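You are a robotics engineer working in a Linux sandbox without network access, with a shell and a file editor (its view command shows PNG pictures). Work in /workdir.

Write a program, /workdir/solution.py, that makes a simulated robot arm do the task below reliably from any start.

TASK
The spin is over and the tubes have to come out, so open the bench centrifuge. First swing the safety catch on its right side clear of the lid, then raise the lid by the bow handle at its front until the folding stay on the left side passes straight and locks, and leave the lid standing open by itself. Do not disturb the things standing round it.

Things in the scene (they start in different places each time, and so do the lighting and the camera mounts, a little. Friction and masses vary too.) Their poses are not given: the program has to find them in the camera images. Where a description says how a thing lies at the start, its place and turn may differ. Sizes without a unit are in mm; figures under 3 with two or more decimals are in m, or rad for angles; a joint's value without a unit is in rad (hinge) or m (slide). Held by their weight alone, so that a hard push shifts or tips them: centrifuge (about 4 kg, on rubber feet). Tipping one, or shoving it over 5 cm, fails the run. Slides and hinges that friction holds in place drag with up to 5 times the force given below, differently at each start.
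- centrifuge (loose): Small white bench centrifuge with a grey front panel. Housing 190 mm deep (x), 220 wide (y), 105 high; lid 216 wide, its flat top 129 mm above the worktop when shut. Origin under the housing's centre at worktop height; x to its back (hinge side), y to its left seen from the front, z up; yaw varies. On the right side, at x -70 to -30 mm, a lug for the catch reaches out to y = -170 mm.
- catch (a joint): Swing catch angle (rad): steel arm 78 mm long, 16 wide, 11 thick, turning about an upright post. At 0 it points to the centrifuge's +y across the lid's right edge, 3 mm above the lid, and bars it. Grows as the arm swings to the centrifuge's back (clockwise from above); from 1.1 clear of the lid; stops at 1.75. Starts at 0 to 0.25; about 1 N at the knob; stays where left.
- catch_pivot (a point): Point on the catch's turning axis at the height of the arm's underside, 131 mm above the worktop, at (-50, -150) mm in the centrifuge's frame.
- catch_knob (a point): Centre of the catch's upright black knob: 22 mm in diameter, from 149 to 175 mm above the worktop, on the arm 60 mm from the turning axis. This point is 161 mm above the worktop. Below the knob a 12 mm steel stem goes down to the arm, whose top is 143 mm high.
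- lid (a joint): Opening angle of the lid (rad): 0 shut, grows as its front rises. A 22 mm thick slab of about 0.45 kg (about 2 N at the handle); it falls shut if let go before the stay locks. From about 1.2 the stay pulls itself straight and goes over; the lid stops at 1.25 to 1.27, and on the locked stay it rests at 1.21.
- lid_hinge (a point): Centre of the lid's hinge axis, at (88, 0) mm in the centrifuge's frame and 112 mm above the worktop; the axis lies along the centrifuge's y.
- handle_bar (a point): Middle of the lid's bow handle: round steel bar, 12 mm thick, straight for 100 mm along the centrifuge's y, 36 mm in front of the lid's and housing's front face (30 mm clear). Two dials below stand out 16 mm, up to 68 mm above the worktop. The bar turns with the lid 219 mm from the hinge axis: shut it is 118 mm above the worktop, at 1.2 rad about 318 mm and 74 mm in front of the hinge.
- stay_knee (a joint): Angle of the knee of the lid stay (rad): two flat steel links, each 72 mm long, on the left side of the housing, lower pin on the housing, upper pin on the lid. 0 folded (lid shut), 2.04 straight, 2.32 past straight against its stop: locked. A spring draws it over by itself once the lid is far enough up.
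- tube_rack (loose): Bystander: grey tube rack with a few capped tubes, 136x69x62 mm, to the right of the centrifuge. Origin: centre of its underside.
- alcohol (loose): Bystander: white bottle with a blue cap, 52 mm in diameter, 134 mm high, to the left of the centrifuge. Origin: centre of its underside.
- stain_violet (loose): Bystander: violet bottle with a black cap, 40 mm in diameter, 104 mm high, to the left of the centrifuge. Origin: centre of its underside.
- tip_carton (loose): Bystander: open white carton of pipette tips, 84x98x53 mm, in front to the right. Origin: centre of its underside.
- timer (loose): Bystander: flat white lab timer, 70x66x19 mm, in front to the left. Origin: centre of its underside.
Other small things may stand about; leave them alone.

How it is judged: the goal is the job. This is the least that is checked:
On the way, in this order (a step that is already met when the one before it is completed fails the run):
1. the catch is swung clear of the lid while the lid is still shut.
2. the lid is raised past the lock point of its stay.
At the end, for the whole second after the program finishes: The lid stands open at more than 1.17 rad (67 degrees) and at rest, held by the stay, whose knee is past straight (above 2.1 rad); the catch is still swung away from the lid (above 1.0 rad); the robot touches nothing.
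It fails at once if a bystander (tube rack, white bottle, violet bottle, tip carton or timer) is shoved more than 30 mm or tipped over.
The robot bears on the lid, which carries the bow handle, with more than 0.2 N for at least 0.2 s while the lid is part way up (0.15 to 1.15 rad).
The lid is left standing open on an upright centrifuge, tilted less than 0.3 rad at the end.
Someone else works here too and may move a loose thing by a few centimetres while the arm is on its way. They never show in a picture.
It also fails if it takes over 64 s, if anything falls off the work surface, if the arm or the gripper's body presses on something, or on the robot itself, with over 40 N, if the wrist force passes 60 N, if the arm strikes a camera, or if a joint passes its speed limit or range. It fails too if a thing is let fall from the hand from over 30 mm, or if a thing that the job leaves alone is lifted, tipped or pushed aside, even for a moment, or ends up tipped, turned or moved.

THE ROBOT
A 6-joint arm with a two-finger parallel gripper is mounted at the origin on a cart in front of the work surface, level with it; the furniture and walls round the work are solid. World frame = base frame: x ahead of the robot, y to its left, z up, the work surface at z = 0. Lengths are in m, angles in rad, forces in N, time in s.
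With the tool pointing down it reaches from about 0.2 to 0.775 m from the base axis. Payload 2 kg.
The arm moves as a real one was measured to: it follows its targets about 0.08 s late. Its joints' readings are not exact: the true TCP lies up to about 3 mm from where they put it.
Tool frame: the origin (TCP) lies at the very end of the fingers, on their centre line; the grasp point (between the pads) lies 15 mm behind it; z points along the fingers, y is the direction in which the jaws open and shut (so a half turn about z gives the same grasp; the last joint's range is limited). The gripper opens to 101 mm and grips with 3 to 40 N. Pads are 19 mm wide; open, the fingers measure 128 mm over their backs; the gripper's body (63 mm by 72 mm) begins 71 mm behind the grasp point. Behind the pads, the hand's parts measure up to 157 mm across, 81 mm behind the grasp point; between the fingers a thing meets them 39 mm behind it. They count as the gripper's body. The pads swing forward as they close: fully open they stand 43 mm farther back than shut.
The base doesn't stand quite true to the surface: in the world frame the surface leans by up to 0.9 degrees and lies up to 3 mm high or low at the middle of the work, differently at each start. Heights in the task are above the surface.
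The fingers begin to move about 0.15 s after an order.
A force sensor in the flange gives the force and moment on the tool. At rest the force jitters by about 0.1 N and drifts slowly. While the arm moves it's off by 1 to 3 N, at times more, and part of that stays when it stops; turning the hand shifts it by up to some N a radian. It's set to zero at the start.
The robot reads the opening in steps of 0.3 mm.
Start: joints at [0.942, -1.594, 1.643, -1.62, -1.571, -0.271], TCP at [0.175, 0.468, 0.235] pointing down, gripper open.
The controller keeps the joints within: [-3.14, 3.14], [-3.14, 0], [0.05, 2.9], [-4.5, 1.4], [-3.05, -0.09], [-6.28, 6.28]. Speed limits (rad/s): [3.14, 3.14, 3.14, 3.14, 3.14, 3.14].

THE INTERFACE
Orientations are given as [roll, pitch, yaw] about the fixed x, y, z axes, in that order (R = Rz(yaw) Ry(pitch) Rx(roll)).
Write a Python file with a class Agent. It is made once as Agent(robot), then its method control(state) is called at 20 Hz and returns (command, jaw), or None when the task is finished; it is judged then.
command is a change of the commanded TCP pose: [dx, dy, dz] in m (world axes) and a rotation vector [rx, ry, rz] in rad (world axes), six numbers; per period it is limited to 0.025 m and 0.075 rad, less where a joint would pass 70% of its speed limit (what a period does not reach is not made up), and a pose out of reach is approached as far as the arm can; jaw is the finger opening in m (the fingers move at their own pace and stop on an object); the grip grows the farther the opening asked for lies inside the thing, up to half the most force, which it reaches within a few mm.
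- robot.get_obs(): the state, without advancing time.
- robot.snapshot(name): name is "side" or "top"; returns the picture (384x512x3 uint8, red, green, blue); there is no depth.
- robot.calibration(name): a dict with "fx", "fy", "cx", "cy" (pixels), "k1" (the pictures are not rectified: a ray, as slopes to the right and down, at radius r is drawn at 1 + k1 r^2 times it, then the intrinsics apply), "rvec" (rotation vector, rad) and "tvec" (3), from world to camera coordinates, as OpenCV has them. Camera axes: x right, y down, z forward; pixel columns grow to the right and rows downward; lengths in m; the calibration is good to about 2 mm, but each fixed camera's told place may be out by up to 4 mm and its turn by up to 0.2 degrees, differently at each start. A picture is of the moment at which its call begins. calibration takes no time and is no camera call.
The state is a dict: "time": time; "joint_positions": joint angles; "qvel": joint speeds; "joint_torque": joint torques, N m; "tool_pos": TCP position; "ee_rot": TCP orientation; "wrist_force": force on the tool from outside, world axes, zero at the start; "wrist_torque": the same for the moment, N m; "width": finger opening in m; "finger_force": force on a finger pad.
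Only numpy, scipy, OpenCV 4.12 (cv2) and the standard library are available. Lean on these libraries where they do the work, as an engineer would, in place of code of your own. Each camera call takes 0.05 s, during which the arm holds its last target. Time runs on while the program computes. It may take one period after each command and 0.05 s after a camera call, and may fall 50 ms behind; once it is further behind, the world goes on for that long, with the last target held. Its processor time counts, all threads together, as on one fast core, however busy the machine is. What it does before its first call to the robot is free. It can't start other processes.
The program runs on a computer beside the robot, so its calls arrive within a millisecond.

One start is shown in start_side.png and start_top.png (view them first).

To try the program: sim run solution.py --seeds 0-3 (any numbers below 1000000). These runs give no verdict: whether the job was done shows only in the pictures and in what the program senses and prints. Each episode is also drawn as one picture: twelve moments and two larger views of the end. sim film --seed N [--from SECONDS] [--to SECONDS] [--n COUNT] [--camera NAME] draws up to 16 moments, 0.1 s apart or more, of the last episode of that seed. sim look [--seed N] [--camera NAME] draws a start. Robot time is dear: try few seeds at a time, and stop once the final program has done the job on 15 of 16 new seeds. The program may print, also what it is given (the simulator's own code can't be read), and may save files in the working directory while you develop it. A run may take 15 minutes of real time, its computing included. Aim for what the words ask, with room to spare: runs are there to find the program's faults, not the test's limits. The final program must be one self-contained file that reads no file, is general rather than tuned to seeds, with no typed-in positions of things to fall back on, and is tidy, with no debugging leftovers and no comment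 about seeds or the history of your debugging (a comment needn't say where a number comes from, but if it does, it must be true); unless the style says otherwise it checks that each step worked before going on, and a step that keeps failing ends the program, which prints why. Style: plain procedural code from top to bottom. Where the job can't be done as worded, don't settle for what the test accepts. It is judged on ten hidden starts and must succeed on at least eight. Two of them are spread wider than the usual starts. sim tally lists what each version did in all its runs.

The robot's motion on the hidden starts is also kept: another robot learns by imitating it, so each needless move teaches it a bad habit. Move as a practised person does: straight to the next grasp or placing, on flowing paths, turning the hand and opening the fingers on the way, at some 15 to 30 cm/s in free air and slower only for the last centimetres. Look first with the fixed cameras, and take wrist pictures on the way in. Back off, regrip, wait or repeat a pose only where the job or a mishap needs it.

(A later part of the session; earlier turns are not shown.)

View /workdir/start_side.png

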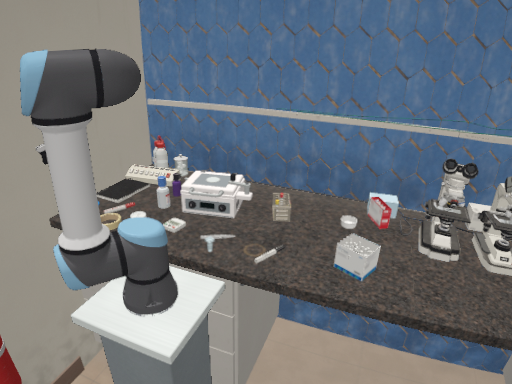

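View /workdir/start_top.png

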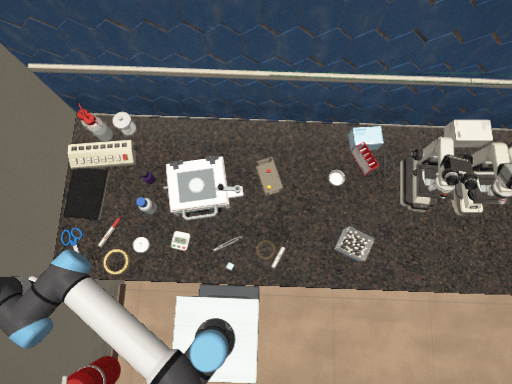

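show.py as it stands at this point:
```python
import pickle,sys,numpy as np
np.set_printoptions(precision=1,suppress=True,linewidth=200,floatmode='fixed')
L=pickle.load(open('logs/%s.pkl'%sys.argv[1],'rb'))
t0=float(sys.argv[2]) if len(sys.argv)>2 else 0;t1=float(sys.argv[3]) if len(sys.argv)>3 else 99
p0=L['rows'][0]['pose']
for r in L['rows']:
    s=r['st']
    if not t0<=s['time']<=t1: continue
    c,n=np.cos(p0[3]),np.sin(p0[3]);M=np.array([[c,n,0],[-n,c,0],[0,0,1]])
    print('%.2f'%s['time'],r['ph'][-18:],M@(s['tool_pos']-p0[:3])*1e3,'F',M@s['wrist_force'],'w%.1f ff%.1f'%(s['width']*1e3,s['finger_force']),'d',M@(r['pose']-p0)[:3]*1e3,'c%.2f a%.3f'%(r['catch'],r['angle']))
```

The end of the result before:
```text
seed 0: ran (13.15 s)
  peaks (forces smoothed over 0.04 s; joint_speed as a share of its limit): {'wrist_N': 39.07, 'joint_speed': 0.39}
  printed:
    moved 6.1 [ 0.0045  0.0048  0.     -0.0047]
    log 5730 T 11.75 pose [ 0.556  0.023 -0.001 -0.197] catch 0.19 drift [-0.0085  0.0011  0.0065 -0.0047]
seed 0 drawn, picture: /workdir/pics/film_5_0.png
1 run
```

View /workdir/pics/film_5_0.png

```bash
cd /workdir; python3 show.py 5730
```

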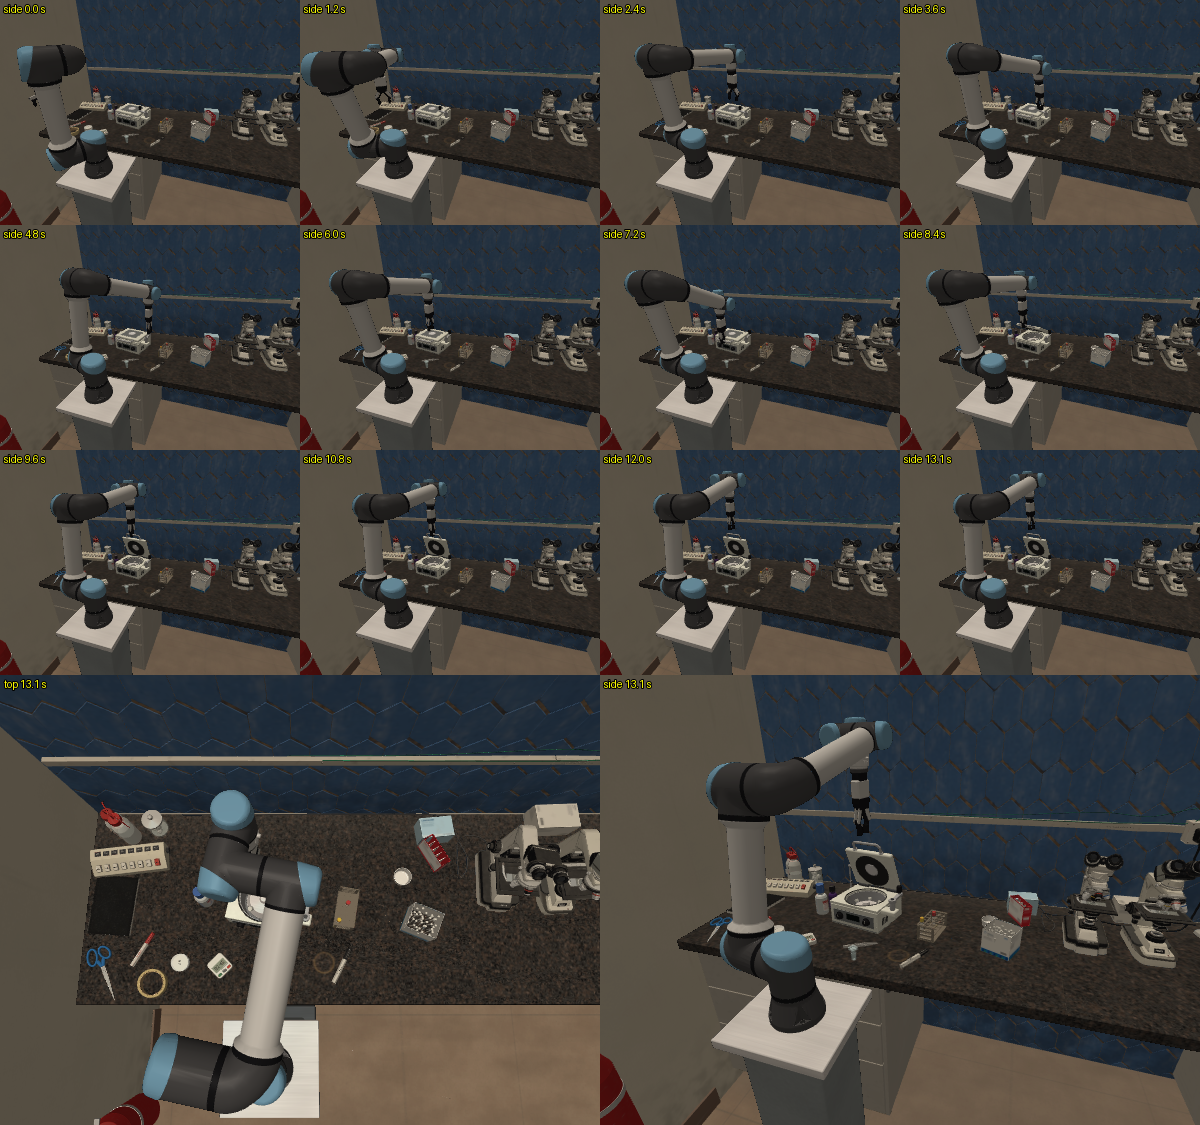

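```text
0.00 swing_catch/reach [-460.7  361.9  235.9] F [0.0 0.0 0.0] w100.8 ff0.0 d [0.0 0.0 0.0] c0.19 a0.000
0.15 swing_catch/reach [-460.6  361.8  235.9] F [-0.5  0.6  0.1] w100.8 ff0.0 d [0.0 0.0 0.0] c0.19 a0.000
0.20 swing_catch/reach [-459.8  361.0  235.9] F [-1.6  0.9 -0.4] w100.8 ff0.0 d [0.0 0.0 0.0] c0.19 a0.000
0.25 swing_catch/reach [-458.0  359.0  235.9] F [-0.7  0.9 -0.4] w100.8 ff0.0 d [0.0 0.0 0.0] c0.19 a0.000
0.30 swing_catch/reach [-455.1  355.8  235.9] F [-1.5  0.6  0.4] w98.3 ff0.0 d [0.0 0.0 0.0] c0.19 a0.000
0.35 swing_catch/reach [-450.9  351.3  236.0] F [-1.1  2.6  0.8] w94.6 ff0.0 d [0.0 0.0 0.0] c0.19 a0.000
0.40 swing_catch/reach [-445.5  345.6  236.1] F [-1.4  0.8  0.5] w90.0 ff0.0 d [0.0 0.0 0.0] c0.19 a0.000
0.45 swing_catch/reach [-438.9  338.6  236.2] F [-0.3  1.1  0.6] w84.9 ff0.0 d [0.0 0.0 0.0] c0.19 a0.000
0.50 swing_catch/reach [-431.1  330.3  236.3] F [-0.3  0.9  0.3] w78.7 ff0.0 d [0.0 0.0 0.0] c0.19 a0.000
0.55 swing_catch/reach [-422.2  320.8  236.5] F [-0.1  1.1 -1.5] w71.9 ff0.0 d [0.0 0.0 0.0] c0.19 a0.000
0.60 swing_catch/reach [-412.8  310.7  236.6] F [-0.3 -0.2 -0.0] w64.2 ff0.0 d [0.0 0.0 0.0] c0.19 a0.000
0.65 swing_catch/reach [-403.3  300.5  236.8] F [0.1 1.6 0.2] w55.9 ff0.0 d [0.0 0.0 0.0] c0.19 a0.000
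0.70 swing_catch/reach [-393.8  290.3  236.9] F [ 0.0 -0.1 -0.1] w52.3 ff0.0 d [0.0 0.0 0.0] c0.19 a0.000
0.75 swing_catch/reach [-384.2  280.1  237.0] F [-0.2 -1.0  0.8] w52.0 ff0.0 d [0.0 0.0 0.0] c0.19 a0.000
0.80 swing_catch/reach [-374.6  269.8  237.1] F [ 0.8  0.2 -0.8] w52.0 ff0.0 d [0.0 0.0 0.0] c0.19 a0.000
0.85 swing_catch/reach [-365.1  259.6  237.2] F [ 2.4 -1.0  0.1] w52.0 ff0.0 d [0.0 0.0 0.0] c0.19 a0.000
0.90 swing_catch/reach [-355.6  249.3  237.2] F [ 1.4 -0.8 -0.4] w52.0 ff0.0 d [0.0 0.0 0.0] c0.19 a0.000
0.95 swing_catch/reach [-346.0  239.1  237.3] F [ 1.6 -1.2 -0.8] w52.0 ff0.0 d [0.0 0.0 0.0] c0.19 a0.000
1.00 swing_catch/reach [-336.5  228.9  237.3] F [ 2.2 -0.0 -1.0] w52.0 ff0.0 d [0.0 0.0 0.0] c0.19 a0.000
1.05 swing_catch/reach [-326.9  218.6  237.3] F [ 2.5 -0.2 -0.1] w52.0 ff0.0 d [0.0 0.0 0.0] c0.19 a0.000
1.10 swing_catch/reach [-317.4  208.4  237.3] F [ 2.7 -0.3 -0.6] w52.0 ff0.0 d [0.0 0.0 0.0] c0.19 a0.000
1.15 swing_catch/reach [-307.9  198.1  237.3] F [ 3.5 -0.4 -0.2] w52.0 ff0.0 d [0.0 0.0 0.0] c0.19 a0.000
1.20 swing_catch/reach [-298.3  187.9  237.3] F [ 3.9  0.6 -0.7] w52.0 ff0.0 d [0.0 0.0 0.0] c0.19 a0.000
1.25 swing_catch/reach [-288.8  177.7  237.3] F [ 2.9 -1.0  0.1] w52.0 ff0.0 d [0.0 0.0 0.0] c0.19 a0.000
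1.30 swing_catch/reach [-279.2  167.5  237.3] F [ 2.1 -1.3 -0.3] w52.0 ff0.0 d [0.0 0.0 0.0] c0.19 a0.000
1.35 swing_catch/reach [-269.7  157.2  237.1] F [ 2.8 -0.4 -1.7] w52.0 ff0.0 d [0.0 0.0 0.0] c0.19 a0.000
1.40 swing_catch/reach [-260.1  147.0  237.0] F [ 3.4  0.5 -0.6] w52.0 ff0.0 d [0.0 0.0 0.0] c0.19 a0.000
1.45 swing_catch/reach [-250.6  136.7  236.9] F [ 3.9 -2.6 -0.4] w52.0 ff0.0 d [0.0 0.0 0.0] c0.19 a0.000
1.50 swing_catch/reach [-241.1  126.5  236.8] F [ 4.0 -0.1 -0.2] w52.0 ff0.0 d [0.0 0.0 0.0] c0.19 a0.000
1.55 swing_catch/reach [-231.5  116.2  236.6] F [ 3.8 -0.9  0.0] w52.0 ff0.0 d [0.0 0.0 0.0] c0.19 a0.000
1.65 swing_catch/reach [-217.3  100.8  236.3] F [1.1 2.7 0.5] w52.0 ff0.0 d [0.0 0.0 0.0] c0.19 a0.000
1.70 swing_catch/reach [-207.3   90.3  236.3] F [ 3.6 -1.3 -0.2] w52.0 ff0.0 d [0.0 0.0 0.0] c0.19 a0.000
1.75 swing_catch/reach [-195.1   77.3  235.9] F [ 5.1 -2.1 -0.9] w52.0 ff0.0 d [0.0 0.0 0.0] c0.19 a0.000
1.80 swing_catch/reach [-184.3   65.6  235.5] F [ 4.4 -2.8 -0.6] w52.0 ff0.0 d [0.0 0.0 0.0] c0.19 a0.000
1.85 swing_catch/reach [-174.4   54.9  235.1] F [ 6.0 -2.9 -0.7] w52.0 ff0.0 d [0.0 0.0 0.0] c0.19 a0.000
1.90 swing_catch/reach [-164.8   44.6  234.7] F [ 5.7 -3.3 -0.1] w52.0 ff0.0 d [0.0 0.0 0.0] c0.19 a0.000
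1.95 swing_catch/reach [-155.2   34.3  234.3] F [ 6.5 -2.6 -0.8] w52.0 ff0.0 d [0.0 0.0 0.0] c0.19 a0.000
2.00 swing_catch/reach [-145.7   24.1  233.8] F [ 5.0 -3.5 -0.0] w52.0 ff0.0 d [0.0 0.0 0.0] c0.19 a0.000
2.05 swing_catch/reach [-136.2   13.8  233.3] F [ 6.7 -3.2  0.1] w52.0 ff0.0 d [0.0 0.0 0.0] c0.19 a0.000
2.10 swing_catch/reach [-126.6    3.6  232.7] F [ 5.0 -3.8  0.7] w52.0 ff0.0 d [0.0 0.0 0.0] c0.19 a0.000
2.15 swing_catch/reach [-117.1   -6.6  232.0] F [ 4.4 -3.2 -0.6] w52.0 ff0.0 d [0.0 0.0 0.0] c0.19 a0.000
2.25 swing_catch/reach [-103.0  -22.0  230.6] F [ 2.1 -0.7  1.0] w52.0 ff0.0 d [0.0 0.0 0.0] c0.19 a0.000
2.30 swing_catch/reach [-92.8 -32.5 230.0] F [ 4.3 -2.3  1.0] w52.0 ff0.0 d [0.0 0.0 0.0] c0.19 a0.000
2.35 swing_catch/reach [-80.7 -45.4 228.5] F [ 6.6 -5.7 -0.6] w52.0 ff0.0 d [0.0 0.0 0.0] c0.19 a0.000
2.40 swing_catch/reach [-70.0 -57.1 226.6] F [ 6.1 -5.4 -1.0] w52.0 ff0.0 d [0.0 0.0 0.0] c0.19 a0.000
2.45 swing_catch/reach [-60.2 -67.7 224.5] F [ 5.3 -4.5 -0.2] w52.0 ff0.0 d [0.0 0.0 0.0] c0.19 a0.000
2.50 swing_catch/reach [-50.8 -77.8 221.6] F [ 5.7 -6.2  0.9] w52.0 ff0.0 d [0.0 0.0 0.0] c0.19 a0.000
2.55 swing_catch/reach [-42.8 -86.2 215.9] F [ 8.1 -8.4  1.9] w52.0 ff0.0 d [0.0 0.0 0.0] c0.19 a0.000
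2.65 swing_catch/reach [-38.9 -91.1 200.7] F [ 6.1 -6.2  3.7] w52.0 ff0.0 d [0.0 0.0 0.0] c0.19 a0.000
2.70 swing_catch/reach [-38.0 -91.3 190.1] F [ 6.1 -5.3 -1.8] w52.0 ff0.0 d [0.0 0.0 0.0] c0.19 a0.000
2.75 swing_catch/reach [-38.8 -91.1 179.9] F [ 5.9 -5.2 -2.6] w52.0 ff0.0 d [0.0 0.0 0.0] c0.19 a0.000
2.80 swing_catch/reach [-39.0 -91.1 173.7] F [ 6.5 -6.0 -1.2] w52.0 ff0.0 d [0.0 0.0 0.0] c0.19 a0.000
2.85 swing_catch/reach [-38.8 -91.1 168.9] F [ 6.1 -6.7  0.3] w52.0 ff0.0 d [0.0 0.0 0.0] c0.19 a0.000
2.90 swing_catch/reach [-38.7 -91.1 164.5] F [ 6.5 -6.2  0.4] w52.0 ff0.0 d [0.0 0.0 0.0] c0.19 a0.000
2.95 swing_catch/reach [-38.7 -91.1 160.0] F [ 6.2 -5.7  0.7] w52.0 ff0.0 d [0.0 0.0 0.0] c0.19 a0.000
3.00 ng_catch/grip/hold [-38.8 -91.1 155.9] F [ 5.9 -7.0 -0.9] w52.0 ff0.0 d [0.0 0.0 0.0] c0.19 a0.000
3.05 ng_catch/grip/hold [-38.9 -91.0 153.7] F [ 6.5 -6.0 -0.6] w52.0 ff0.0 d [0.0 0.0 0.0] c0.19 a0.000
3.10 ng_catch/grip/hold [-38.8 -91.1 153.0] F [ 6.5 -5.5 -0.2] w52.0 ff0.0 d [0.0 0.0 0.0] c0.19 a0.000
3.15 swing_catch/grip [-38.7 -91.1 152.9] F [ 6.5 -6.0 -0.5] w52.0 ff0.0 d [0.0 0.0 0.0] c0.19 a0.000
3.20 swing_catch/grip [-38.7 -91.1 153.0] F [ 6.3 -6.1 -0.2] w46.9 ff0.0 d [0.0 0.0 0.0] c0.19 a0.000
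3.25 swing_catch/grip [-38.7 -91.1 153.0] F [ 6.5 -6.1 -0.1] w40.6 ff0.0 d [0.0 0.0 0.0] c0.19 a0.000
3.30 swing_catch/grip [-38.7 -91.1 153.0] F [ 6.4 -5.9 -0.2] w34.4 ff0.0 d [0.0 0.0 0.0] c0.19 a0.000
3.35 swing_catch/grip [-38.7 -91.5 153.1] F [  2.3 -19.9   8.2] w28.1 ff6.6 d [-0.2 -1.0  0.0] c0.19 a0.000
3.40 swing_catch/grip [-38.6 -93.5 153.6] F [ -1.4 -32.7  14.3] w22.4 ff13.9 d [-0.4 -2.0  0.0] c0.19 a0.000
3.45 swing_catch/grip [-38.5 -94.6 153.9] F [  0.1 -24.6  12.5] w21.0 ff19.8 d [-0.6 -2.9  0.0] c0.19 a0.000
3.50 swing_catch/grip [-38.6 -94.9 154.0] F [  1.6 -18.6  12.5] w21.0 ff19.6 d [-0.8 -3.9  0.0] c0.19 a0.000
3.55 swing_catch/grip [-38.7 -95.2 154.0] F [  3.0 -13.4  12.5] w21.0 ff19.5 d [-0.9 -4.5  0.0] c0.19 a0.000
3.60 swing_catch/grip [-38.7 -95.5 154.0] F [ 4.0 -8.4 12.2] w21.0 ff19.5 d [-0.9 -4.6  0.0] c0.19 a0.000
3.65 swing_catch [-38.8 -95.6 154.0] F [ 5.1 -5.5 12.2] w21.0 ff19.5 d [-0.9 -4.6  0.0] c0.20 a0.000
3.70 swing_catch [-38.7 -95.7 154.1] F [ 4.7 -4.3 12.3] w21.0 ff19.5 d [-0.9 -4.6  0.0] c0.23 a0.000
3.75 swing_catch [-38.4 -95.8 154.0] F [ 4.4 -4.3 11.8] w21.0 ff19.5 d [-0.9 -4.6  0.0] c0.26 a0.000
3.80 swing_catch [-37.3 -96.1 154.1] F [ 4.7 -5.5 12.6] w21.0 ff19.5 d [-0.9 -4.6  0.0] c0.31 a0.000
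3.85 swing_catch [-35.5 -96.5 154.0] F [ 4.5 -6.3 12.1] w21.0 ff19.4 d [-0.9 -4.6  0.0] c0.38 a0.000
3.90 swing_catch [-33.0 -97.3 154.0] F [ 4.3 -7.4 10.6] w21.0 ff19.4 d [-0.9 -4.6  0.0] c0.44 a0.000
3.95 swing_catch [-29.9 -98.5 154.0] F [ 3.6 -7.7 11.3] w21.0 ff19.4 d [-0.9 -4.6  0.0] c0.51 a0.000
4.00 swing_catch [ -26.4 -100.0  154.0] F [ 2.2 -8.6 11.6] w21.0 ff19.4 d [-0.9 -4.7  0.0] c0.57 a0.000
4.05 swing_catch [ -23.0 -101.7  154.0] F [  2.7 -10.2  12.2] w21.0 ff19.5 d [-1.1 -4.8  0.0] c0.64 a0.000
4.10 swing_catch [ -19.7 -103.8  154.0] F [  2.5 -11.6  12.4] w21.0 ff19.5 d [-1.2 -5.1  0.0] c0.70 a0.000
4.15 swing_catch [ -16.6 -106.0  154.0] F [  2.0 -11.4  12.2] w21.0 ff19.5 d [-1.5 -5.3  0.0] c0.77 a0.000
4.20 swing_catch [ -13.6 -108.5  154.0] F [  2.8 -11.4  13.2] w21.0 ff19.5 d [-1.7 -5.5  0.0] c0.83 a0.000
4.25 swing_catch [ -10.8 -111.2  154.0] F [  2.9 -11.2  12.7] w21.0 ff19.5 d [-1.8 -5.6  0.0] c0.90 a0.000
4.30 swing_catch [  -8.1 -114.0  154.0] F [  3.1 -10.7  11.9] w21.0 ff19.4 d [-2.0 -5.7  0.0] c0.96 a0.000
4.35 swing_catch [  -5.7 -117.0  154.0] F [  3.1 -11.4  10.6] w21.0 ff19.4 d [-2.2 -5.8  0.0] c1.03 a0.000
4.40 swing_catch [  -3.4 -120.1  154.0] F [  1.9 -10.4  11.3] w21.0 ff19.4 d [-2.4 -5.9  0.0] c1.09 a0.000
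4.45 swing_catch [  -1.3 -123.4  153.9] F [  3.3 -10.1  10.3] w21.0 ff19.4 d [-2.5 -6.0  0.0] c1.16 a0.000
4.50 swing_catch [   0.5 -126.8  153.9] F [  3.1 -10.9  10.3] w21.0 ff19.3 d [-2.7 -6.0  0.0] c1.22 a0.000
4.55 swing_catch [   2.1 -130.4  154.0] F [ 3.3 -9.8 10.1] w21.0 ff19.3 d [-2.8 -6.1  0.0] c1.29 a0.000
4.60 swing_catch [   3.6 -134.0  154.0] F [  2.7 -10.6  11.1] w21.0 ff19.4 d [-2.9 -6.1  0.0] c1.35 a0.000
4.65 swing_catch [   4.8 -137.7  154.0] F [  2.4 -11.4  10.6] w21.0 ff19.4 d [-3.1 -6.1  0.0] c1.41 a0.000
4.70 swing_catch [   5.7 -141.4  153.9] F [  1.3 -12.5  11.5] w21.0 ff19.4 d [-3.3 -6.2  0.0] c1.45 a0.000
4.75 swing_catch [   6.3 -144.9  153.9] F [  1.5 -13.0  11.4] w21.0 ff19.4 d [-3.6 -6.2  0.0] c1.48 a0.000
4.80 swing_catch [   6.7 -147.8  153.9] F [  1.7 -12.1  10.0] w21.0 ff19.4 d [-3.8 -6.2  0.0] c1.50 a0.000
4.85 swing_catch/let_go [   6.8 -150.1  153.9] F [  2.9 -12.7   9.7] w21.0 ff19.3 d [-3.8 -6.2  0.0] c1.50 a0.000
4.90 swing_catch/let_go [   6.8 -151.5  153.9] F [  3.5 -11.9   9.6] w21.0 ff19.3 d [-3.8 -6.2  0.0] c1.50 a0.000
4.95 swing_catch/let_go [   6.8 -152.1  154.0] F [  3.5 -11.4   9.0] w21.0 ff19.3 d [-3.8 -6.2  0.0] c1.50 a0.000
5.00 swing_catch/let_go [   6.8 -152.2  154.0] F [  3.2 -11.8   9.0] w21.0 ff19.2 d [-3.8 -6.2  0.0] c1.50 a0.000
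5.05 swing_catch/let_go [   6.3 -152.1  153.5] F [  1.1 -11.5  -0.3] w26.1 ff0.0 d [-3.8 -6.2  0.0] c1.50 a0.000
5.10 raise_lid/reach [   6.1 -152.0  153.1] F [  1.2 -11.6  -0.2] w32.4 ff0.0 d [-3.8 -6.2  0.0] c1.50 a0.000
5.15 raise_lid/reach [   6.0 -151.9  153.1] F [  0.9 -11.7  -0.6] w38.6 ff0.0 d [-3.8 -6.2  0.0] c1.50 a0.000
5.20 raise_lid/reach [   5.9 -151.9  154.1] F [  1.2 -12.1  -1.3] w40.0 ff0.0 d [-3.8 -6.2  0.0] c1.50 a0.000
5.25 raise_lid/reach [   5.9 -151.9  156.7] F [  1.4 -12.9  -1.2] w40.0 ff0.0 d [-3.8 -6.2  0.0] c1.50 a0.000
5.30 raise_lid/reach [   5.9 -151.9  161.0] F [  2.1 -11.5  -2.1] w40.0 ff0.0 d [-3.8 -6.2  0.0] c1.50 a0.000
5.35 raise_lid/reach [   5.9 -151.9  167.1] F [  1.5 -11.5  -0.4] w40.0 ff0.0 d [-3.8 -6.2  0.0] c1.50 a0.000
5.40 raise_lid/reach [   5.9 -151.9  175.0] F [  0.6 -11.3  -2.7] w40.0 ff0.0 d [-3.8 -6.2  0.0] c1.50 a0.000
5.45 raise_lid/reach [   5.6 -151.5  184.3] F [  2.7 -13.7   0.4] w40.0 ff0.0 d [-3.8 -6.2  0.0] c1.50 a0.000
5.50 raise_lid/reach [   2.2 -147.8  192.4] F [  2.7 -14.7   0.9] w34.9 ff0.0 d [-3.8 -6.2  0.0] c1.50 a0.000
5.55 raise_lid/reach [  -5.1 -140.3  197.2] F [  2.2 -12.1   2.4] w29.5 ff0.0 d [-3.8 -6.2  0.0] c1.50 a0.000
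5.60 raise_lid/reach [ -14.3 -130.7  199.7] F [  1.4 -11.8   0.9] w29.0 ff0.0 d [-3.8 -6.2  0.0] c1.50 a0.000
5.65 raise_lid/reach [ -24.0 -120.7  200.9] F [  0.8 -12.2   0.9] w29.0 ff0.0 d [-3.8 -6.2  0.0] c1.50 a0.000
5.70 raise_lid/reach [ -33.7 -110.6  201.6] F [  1.7 -12.3   0.5] w29.0 ff0.0 d [-3.8 -6.2  0.0] c1.50 a0.000
5.75 raise_lid/reach [ -43.5 -100.5  202.0] F [  1.9 -12.6   0.5] w29.0 ff0.0 d [-3.8 -6.2  0.0] c1.50 a0.000
5.80 raise_lid/reach [-53.2 -90.4 202.1] F [  1.8 -12.1   0.2] w29.0 ff0.0 d [-3.8 -6.2  0.0] c1.50 a0.000
5.85 raise_lid/reach [-63.0 -80.3 202.1] F [  1.7 -12.3  -0.4] w29.0 ff0.0 d [-3.8 -6.2  0.0] c1.50 a0.000
5.90 raise_lid/reach [-72.7 -70.2 201.8] F [  1.4 -13.8   1.2] w29.0 ff0.0 d [-3.8 -6.2  0.0] c1.50 a0.000
5.95 raise_lid/reach [-82.4 -60.2 201.1] F [  2.7 -11.7   0.9] w29.0 ff0.0 d [-3.8 -6.2  0.0] c1.50 a0.000
6.00 raise_lid/reach [-92.0 -50.1 200.0] F [  2.4 -11.0   0.8] w29.0 ff0.0 d [-3.8 -6.2  0.0] c1.50 a0.000
6.05 raise_lid/reach [-101.7  -40.1  198.3] F [  1.2 -11.9   0.6] w29.0 ff0.0 d [-3.8 -6.2  0.0] c1.50 a0.000
6.10 raise_lid/reach [-111.1  -30.3  195.6] F [  1.3 -11.0   1.5] w29.0 ff0.0 d [-0.3 -0.7  0.0] c1.50 a0.000
6.20 raise_lid/reach [-124.5  -16.3  190.0] F [  1.2 -14.3  -0.9] w29.0 ff0.0 d [-0.3 -0.7  0.0] c1.50 a0.000
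6.25 raise_lid/reach [-127.5   -9.2  189.3] F [ -0.4 -11.4   4.0] w29.0 ff0.0 d [-0.3 -0.7  0.0] c1.50 a0.000
6.30 raise_lid/reach [-129.1   -3.3  182.7] F [ -0.5 -11.3   3.0] w29.0 ff0.0 d [-0.3 -0.7  0.0] c1.50 a0.000
6.35 raise_lid/reach [-130.3   -0.8  170.7] F [  0.2 -11.5   1.4] w29.0 ff0.0 d [-0.3 -0.7  0.0] c1.50 a0.000
6.40 raise_lid/reach [-131.0   -0.1  157.9] F [  0.4 -11.6  -1.1] w29.0 ff0.0 d [-0.3 -0.7  0.0] c1.50 a0.000
6.45 raise_lid/reach [-131.3    0.0  146.5] F [  0.6 -11.3  -0.9] w29.0 ff0.0 d [-0.3 -0.7  0.0] c1.50 a0.000
6.50 raise_lid/reach [-131.5    0.0  137.0] F [ -0.2 -12.4  -1.2] w29.0 ff0.0 d [-0.3 -0.7  0.0] c1.50 a0.000
6.55 raise_lid/reach [-131.5   -0.0  129.4] F [ -0.1 -12.7  -1.0] w29.0 ff0.0 d [-0.3 -0.7  0.0] c1.50 a0.000
6.60 raise_lid/reach [-131.5   -0.0  123.8] F [  0.8 -12.5  -0.2] w29.0 ff0.0 d [-0.3 -0.7  0.0] c1.50 a0.000
6.65 raise_lid/reach [-131.4   -0.0  119.0] F [  1.5 -11.8  -0.1] w29.0 ff0.0 d [-0.3 -0.7  0.0] c1.50 a0.000
6.70 raise_lid/reach [-131.3   -0.0  114.5] F [  2.0 -11.4   0.6] w29.0 ff0.0 d [-0.3 -0.7  0.0] c1.50 a0.000
6.75 raise_lid/reach [-131.3   -0.0  110.1] F [  0.8 -11.8   0.6] w29.0 ff0.0 d [-0.3 -0.7  0.0] c1.50 a0.000
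6.80 aise_lid/grip/hold [-131.3   -0.1  105.7] F [  0.4 -11.9  -0.5] w29.0 ff0.0 d [-0.3 -0.7  0.0] c1.50 a0.000
6.85 aise_lid/grip/hold [-131.5   -0.1  102.5] F [  1.5 -11.6  -0.5] w29.0 ff0.0 d [-0.3 -0.7  0.0] c1.50 a0.000
6.90 aise_lid/grip/hold [-131.5   -0.1  101.3] F [  0.5 -11.8   0.7] w29.0 ff0.0 d [-0.3 -0.7  0.0] c1.50 a0.000
6.95 raise_lid/grip [-131.4   -0.1  101.0] F [  0.6 -11.5   0.7] w29.0 ff0.0 d [-0.3 -0.7  0.0] c1.50 a0.000
7.00 raise_lid/grip [-131.4   -0.1  101.0] F [  0.6 -11.3   0.3] w23.9 ff0.0 d [-0.3 -0.7  0.0] c1.50 a0.000
7.05 raise_lid/grip [-131.3   -0.1  101.0] F [ -5.3 -12.1   6.2] w17.6 ff4.1 d [-0.7 -0.7  0.0] c1.50 a0.000
7.10 raise_lid/grip [-132.8   -0.0  100.8] F [-28.4 -12.5  29.4] w13.6 ff14.6 d [-1.7 -0.7  0.0] c1.50 a0.000
7.15 raise_lid/grip [-133.4   -0.0  100.9] F [-28.0 -13.1  28.3] w12.2 ff14.7 d [-2.7 -0.7  0.0] c1.50 a0.000
7.20 raise_lid/grip [-134.1    0.0  101.0] F [-22.5 -12.7  24.5] w11.4 ff15.2 d [-3.7 -0.6  0.0] c1.50 a0.000
7.25 raise_lid/grip [-134.3   -0.0  101.2] F [-12.5 -12.6  15.4] w11.1 ff15.8 d [-4.7 -0.6  0.0] c1.50 a0.000
7.30 raise_lid/grip [-134.6   -0.0  101.3] F [ -2.6 -12.3   8.1] w11.1 ff16.4 d [-4.9 -0.6  0.0] c1.50 a0.000
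7.35 raise_lid/grip [-134.8   -0.0  101.4] F [  5.7 -11.7   1.9] w11.1 ff16.9 d [-4.5 -0.6  0.0] c1.50 a0.000
7.40 raise_lid/grip [-134.9   -0.0  101.5] F [  8.3 -11.8  -0.5] w11.1 ff17.1 d [-4.0 -0.6  0.0] c1.50 a0.000
7.45 raise_lid/grip [-134.8   -0.0  101.5] F [  6.3 -11.7   1.3] w11.1 ff17.3 d [-3.6 -0.6  0.0] c1.50 a0.000
7.50 raise_lid/grip [-134.7   -0.0  101.4] F [  1.9 -11.8   5.1] w11.1 ff17.7 d [-3.6 -0.6  0.0] c1.50 a0.000
7.55 raise_lid [-134.6   -0.0  101.3] F [ -1.7 -11.7   8.2] w11.1 ff18.0 d [-3.6 -0.6  0.0] c1.50 a0.008
7.60 raise_lid [-134.6   -0.0  101.4] F [ -0.9 -11.7   4.8] w11.1 ff17.7 d [-3.6 -0.6  0.0] c1.50 a0.024
7.65 raise_lid [-134.7   -0.0  102.3] F [  3.7 -11.8  -4.4] w11.1 ff17.5 d [-3.6 -0.6 -0.0] c1.50 a0.048
7.70 raise_lid [-134.6   -0.0  104.7] F [  3.4 -11.5  -5.2] w11.1 ff17.5 d [-3.5 -0.6 -0.0] c1.50 a0.080
7.75 raise_lid [-134.4   -0.1  109.0] F [  2.4 -12.0  -5.0] w11.1 ff17.4 d [-3.5 -0.6 -0.0] c1.50 a0.120
7.80 raise_lid [-133.9   -0.1  115.0] F [  1.8 -12.0  -4.8] w11.1 ff17.5 d [-3.5 -0.6 -0.0] c1.50 a0.161
7.85 raise_lid [-133.1   -0.1  122.6] F [  0.8 -12.7  -4.0] w11.1 ff17.4 d [-3.5 -0.6 -0.0] c1.50 a0.202
7.90 raise_lid [-131.9   -0.2  131.1] F [ -1.9 -12.4  -3.1] w11.1 ff17.4 d [-3.5 -0.6 -0.0] c1.50 a0.243
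7.95 raise_lid [-130.3   -0.2  139.9] F [ -3.5 -13.6  -2.6] w11.1 ff17.3 d [-3.5 -0.6 -0.0] c1.50 a0.284
8.00 raise_lid [-128.3   -0.3  148.6] F [ -5.4 -14.4  -2.5] w11.1 ff17.4 d [-3.7 -0.6  0.0] c1.50 a0.325
8.05 raise_lid [-126.0   -0.3  157.3] F [ -6.1 -14.0  -2.7] w11.1 ff17.4 d [-3.8 -0.6  0.1] c1.50 a0.366
8.10 raise_lid [-123.4   -0.3  165.9] F [ -6.4 -14.5  -1.1] w11.1 ff17.3 d [-4.0 -0.6  0.2] c1.50 a0.407
8.15 raise_lid [-120.5   -0.4  174.3] F [ -7.4 -15.9  -1.2] w11.1 ff17.2 d [-4.3 -0.6  0.3] c1.50 a0.448
8.20 raise_lid [-117.2   -0.4  182.8] F [ -7.5 -15.1  -0.4] w11.1 ff17.2 d [-4.6 -0.6  0.5] c1.50 a0.490
8.25 raise_lid [-113.6   -0.5  191.1] F [ -6.0 -16.2  -0.6] w11.1 ff17.2 d [-4.7 -0.6  0.6] c1.50 a0.531
8.30 raise_lid [-109.7   -0.5  199.3] F [ -5.5 -15.8  -0.5] w11.1 ff17.2 d [-4.9 -0.6  0.7] c1.50 a0.572
8.35 raise_lid [-105.4   -0.5  207.3] F [ -6.9 -17.0   0.6] w11.1 ff17.2 d [-5.1 -0.6  0.9] c1.50 a0.613
8.40 raise_lid [-100.9   -0.6  215.0] F [ -7.4 -16.1   1.7] w11.1 ff17.1 d [-5.4 -0.6  1.1] c1.50 a0.654
8.45 raise_lid [-96.0  -0.6 222.7] F [ -8.2 -16.0   2.1] w11.1 ff17.1 d [-5.7 -0.6  1.4] c1.50 a0.695
8.50 raise_lid [-90.9  -0.6 230.1] F [ -7.1 -15.5   1.6] w11.1 ff17.0 d [-5.9 -0.6  1.6] c1.50 a0.736
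8.55 raise_lid [-85.4  -0.7 237.4] F [ -6.1 -16.3   1.3] w11.1 ff17.0 d [-6.1 -0.6  1.7] c1.50 a0.777
8.60 raise_lid [-79.7  -0.7 244.4] F [ -5.8 -16.8   1.4] w11.1 ff17.0 d [-6.2 -0.6  1.9] c1.50 a0.818
8.65 raise_lid [-73.6  -0.7 251.2] F [ -6.7 -17.7   2.4] w11.1 ff17.0 d [-6.4 -0.6  2.1] c1.50 a0.859
8.70 raise_lid [-67.4  -0.8 257.6] F [ -7.9 -16.7   5.1] w11.1 ff17.1 d [-6.7 -0.6  2.5] c1.50 a0.900
8.75 raise_lid [-60.8  -0.8 263.9] F [ -7.1 -15.4   5.5] w11.1 ff17.0 d [-7.0 -0.6  2.9] c1.50 a0.941
8.80 raise_lid [-54.1  -0.8 270.0] F [ -6.3 -15.4   4.2] w11.1 ff16.8 d [-7.2 -0.6  3.3] c1.50 a0.983
8.85 raise_lid [-47.0  -0.9 275.8] F [ -6.5 -15.4   3.4] w10.8 ff16.8 d [-7.3 -0.6  3.5] c1.50 a1.024
8.90 raise_lid [-39.8  -0.9 281.3] F [ -5.6 -16.5   4.1] w10.8 ff16.8 d [-7.5 -0.6  3.8] c1.50 a1.065
8.95 raise_lid [-32.3  -0.9 286.4] F [ -7.4 -16.7   5.0] w10.8 ff16.8 d [-7.7 -0.6  4.2] c1.50 a1.104
9.00 raise_lid [-24.7  -0.9 291.2] F [ -6.0 -16.1   7.5] w10.8 ff16.8 d [-7.9 -0.6  4.7] c1.50 a1.135
9.05 raise_lid [-17.2  -1.0 295.7] F [ -5.7 -15.8   7.1] w10.8 ff16.7 d [-8.1 -0.6  5.2] c1.50 a1.155
9.10 raise_lid [-10.6  -1.0 299.3] F [ -3.9 -14.7   5.1] w10.8 ff16.6 d [-8.2 -0.6  5.5] c1.50 a1.166
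9.15 raise_lid [ -5.6  -1.0 301.8] F [ -1.8 -14.0   4.1] w10.8 ff16.8 d [-8.2 -0.6  5.6] c1.50 a1.171
9.20 raise_lid [ -2.5  -1.0 303.4] F [ -1.1 -14.8   1.7] w10.8 ff16.9 d [-8.2 -0.6  5.6] c1.50 a1.177
9.25 raise_lid [ -0.8  -1.0 304.2] F [ -1.6 -14.3   1.9] w10.8 ff17.2 d [-8.2 -0.6  5.6] c1.50 a1.183
9.30 raise_lid [  0.5  -1.0 304.8] F [ -1.6 -14.5   1.0] w10.8 ff17.1 d [-8.2 -0.6  5.6] c1.50 a1.189
9.35 raise_lid [  1.7  -1.0 305.3] F [ -1.2 -14.2   1.1] w10.8 ff17.1 d [-8.2 -0.6  5.6] c1.50 a1.194
9.40 raise_lid [  2.8  -1.0 305.8] F [ -2.2 -14.5   1.9] w10.8 ff17.1 d [-8.3 -0.6  5.6] c1.50 a1.200
9.45 raise_lid [  4.0  -1.0 306.3] F [ -2.5 -14.4   2.7] w10.8 ff17.2 d [-8.3 -0.6  5.7] c1.50 a1.206
9.50 raise_lid [  5.1  -1.0 306.8] F [ -2.4 -14.4   2.7] w10.8 ff17.3 d [-8.3 -0.6  5.8] c1.50 a1.211
9.55 raise_lid [  6.3  -1.0 307.3] F [ -2.0 -14.4   2.1] w10.8 ff17.1 d [-8.3 -0.6  5.8] c1.50 a1.217
9.60 raise_lid [  7.5  -1.0 307.8] F [ -1.7 -14.7   2.8] w10.8 ff17.1 d [-8.3 -0.6  5.9] c1.50 a1.223
9.65 raise_lid [  8.6  -1.0 308.2] F [ -1.9 -15.1   2.9] w10.8 ff17.1 d [-8.4 -0.6  5.9] c1.50 a1.228
9.70 raise_lid [  9.8  -1.0 308.7] F [ -2.0 -14.6   2.7] w10.8 ff17.1 d [-8.4 -0.6  6.0] c1.50 a1.234
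9.75 raise_lid [ 11.0  -1.0 309.2] F [ -2.3 -14.8   3.2] w10.8 ff17.2 d [-8.4 -0.6  6.1] c1.50 a1.240
9.80 raise_lid [ 12.2  -1.0 309.6] F [ -1.9 -14.1   2.8] w10.8 ff17.2 d [-8.4 -0.6  6.2] c1.50 a1.246
9.85 raise_lid [ 13.3  -1.0 310.1] F [ -1.3 -14.0   2.6] w10.8 ff17.0 d [-8.4 -0.6  6.2] c1.50 a1.251
9.90 raise_lid [ 14.5  -1.0 310.5] F [ -2.0 -14.1   2.2] w10.8 ff17.0 d [-8.4 -0.6  6.2] c1.50 a1.257
9.95 raise_lid [ 15.7  -1.0 310.9] F [ -1.6 -14.2   2.7] w10.8 ff17.0 d [-8.5 -0.6  6.3] c1.50 a1.263
10.00 raise_lid [ 16.9  -1.0 311.4] F [ -1.9 -14.2   3.1] w10.8 ff17.1 d [-8.5 -0.6  6.4] c1.50 a1.268
10.05 raise_lid [ 18.1  -1.0 311.8] F [ -1.7 -13.6   1.5] w10.8 ff16.9 d [-8.5 -0.6  6.4] c1.50 a1.274
10.10 raise_lid [ 19.3  -1.0 312.1] F [ -0.4 -13.7   2.8] w10.8 ff17.5 d [-8.5 -0.6  6.4] c1.50 a1.280
10.15 raise_lid [ 20.5  -1.0 312.5] F [ -3.5 -13.4   2.1] w10.8 ff17.7 d [-8.5 -0.6  6.4] c1.50 a1.286
10.20 raise_lid [ 21.4  -1.0 312.8] F [ -4.2 -13.7   1.6] w10.8 ff17.6 d [-8.5 -0.6  6.5] c1.50 a1.291
10.25 raise_lid [ 22.5  -1.0 313.1] F [ -5.3 -13.7   2.0] w10.8 ff17.5 d [-8.5 -0.6  6.5] c1.50 a1.297
10.30 raise_lid [ 23.6  -1.0 313.4] F [ -5.8 -13.8   1.9] w10.8 ff17.5 d [-8.5 -0.6  6.5] c1.50 a1.291
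10.35 raise_lid [ 24.5  -0.9 313.7] F [ -6.8 -13.7   2.7] w10.8 ff17.6 d [-8.5 -0.6  6.5] c1.50 a1.286
10.40 raise_lid [ 24.4  -0.9 313.6] F [ -6.6 -13.3   3.1] w10.8 ff17.7 d [-8.5 -0.6  6.5] c1.50 a1.280
10.45 raise_lid [ 23.5  -0.9 313.4] F [ -5.3 -13.2   2.1] w10.8 ff17.6 d [-8.5 -0.6  6.5] c1.50 a1.274
10.50 raise_lid [ 22.5  -1.0 313.1] F [ -3.4 -13.5   1.8] w10.8 ff17.5 d [-8.5 -0.6  6.5] c1.50 a1.268
10.55 raise_lid [ 21.4  -1.0 312.8] F [ -2.2 -13.6   1.3] w10.8 ff17.4 d [-8.5 -0.6  6.5] c1.50 a1.263
10.60 raise_lid [ 20.3  -1.0 312.5] F [ -1.0 -13.8   1.2] w10.8 ff17.4 d [-8.5 -0.6  6.5] c1.50 a1.257
10.65 raise_lid [ 19.1  -1.0 312.2] F [ -0.5 -14.0   0.9] w10.8 ff17.4 d [-8.5 -0.6  6.5] c1.50 a1.251
10.70 raise_lid [ 18.0  -1.0 311.8] F [  0.1 -13.8   0.7] w10.8 ff17.3 d [-8.5 -0.6  6.5] c1.50 a1.246
10.75 raise_lid [ 16.8  -1.0 311.5] F [ -0.6 -14.1   0.3] w10.8 ff17.3 d [-8.5 -0.6  6.5] c1.50 a1.240
10.80 raise_lid [ 15.6  -1.0 311.1] F [ -0.3 -14.3  -0.3] w10.8 ff17.3 d [-8.5 -0.6  6.5] c1.50 a1.234
10.85 raise_lid [ 14.5  -1.0 310.7] F [  0.1 -14.0  -0.8] w10.8 ff17.3 d [-8.5 -0.6  6.5] c1.50 a1.228
10.90 raise_lid [ 13.3  -1.0 310.3] F [  1.1 -13.9  -0.5] w10.8 ff17.3 d [-8.5 -0.6  6.5] c1.50 a1.223
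10.95 raise_lid [ 12.3  -1.0 310.0] F [  3.0 -14.1  -0.7] w10.8 ff17.3 d [-8.5 -0.6  6.5] c1.50 a1.217
11.00 raise_lid/let_go [ 11.3  -1.1 309.7] F [  4.6 -14.0  -0.8] w10.8 ff17.4 d [-8.5 -0.6  6.5] c1.50 a1.217
11.05 raise_lid/let_go [ 10.3  -1.1 309.4] F [  6.0 -14.2  -0.5] w10.8 ff17.4 d [-8.5 -0.6  6.5] c1.50 a1.217
11.10 raise_lid/let_go [ 10.0  -1.1 309.3] F [  6.3 -14.8  -0.1] w10.8 ff17.4 d [-8.5 -0.6  6.5] c1.50 a1.217
11.15 raise_lid/let_go [  9.9  -1.1 309.3] F [  6.3 -14.4  -0.2] w10.8 ff17.4 d [-8.5 -0.6  6.5] c1.50 a1.217
11.20 raise_lid/let_go [  9.7  -1.0 309.2] F [  1.9 -12.6   0.6] w15.9 ff0.8 d [-8.5 -0.6  6.5] c1.50 a1.217
11.25 raise_lid [  9.3  -0.8 309.1] F [  0.9 -12.0  -0.3] w22.2 ff0.0 d [-8.5 -0.6  6.5] c1.50 a1.217
11.30 raise_lid [  9.1  -0.7 309.4] F [  0.8 -12.2  -1.3] w28.1 ff0.0 d [-8.5 -0.6  6.5] c1.50 a1.217
11.35 raise_lid [  9.0  -0.7 312.0] F [  0.4 -11.8  -1.2] w29.0 ff0.0 d [-8.5 -0.6  6.5] c1.50 a1.217
11.40 raise_lid [  9.1  -0.7 316.5] F [  1.1 -12.2  -0.9] w29.0 ff0.0 d [-8.5 -0.6  6.5] c1.50 a1.217
11.45 raise_lid [  9.2  -0.7 321.5] F [  1.0 -12.2  -1.4] w29.0 ff0.0 d [-8.5 -0.6  6.5] c1.50 a1.217
11.50 raise_lid [  9.2  -0.7 326.5] F [  0.8 -11.9  -1.7] w29.0 ff0.0 d [-8.5 -0.6  6.5] c1.50 a1.217
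11.55 raise_lid [  9.3  -0.7 331.5] F [  0.8 -11.6  -0.8] w29.0 ff0.0 d [-8.5 -0.6  6.5] c1.50 a1.217
11.60 raise_lid [  9.3  -0.7 336.5] F [  0.3 -12.0  -0.2] w29.0 ff0.0 d [-8.5 -0.6  6.5] c1.50 a1.217
11.65 raise_lid [  9.3  -0.7 341.5] F [  1.3 -11.8   0.3] w29.0 ff0.0 d [-8.5 -0.6  6.5] c1.50 a1.217
11.70 raise_lid [  9.3  -0.7 346.5] F [  0.9 -12.3  -0.4] w29.0 ff0.0 d [-8.5 -0.6  6.5] c1.50 a1.217
11.75  [  9.3  -0.7 351.5] F [  1.2 -12.7  -0.4] w29.0 ff0.0 d [-8.5 -0.6  6.5] c1.50 a1.217
```

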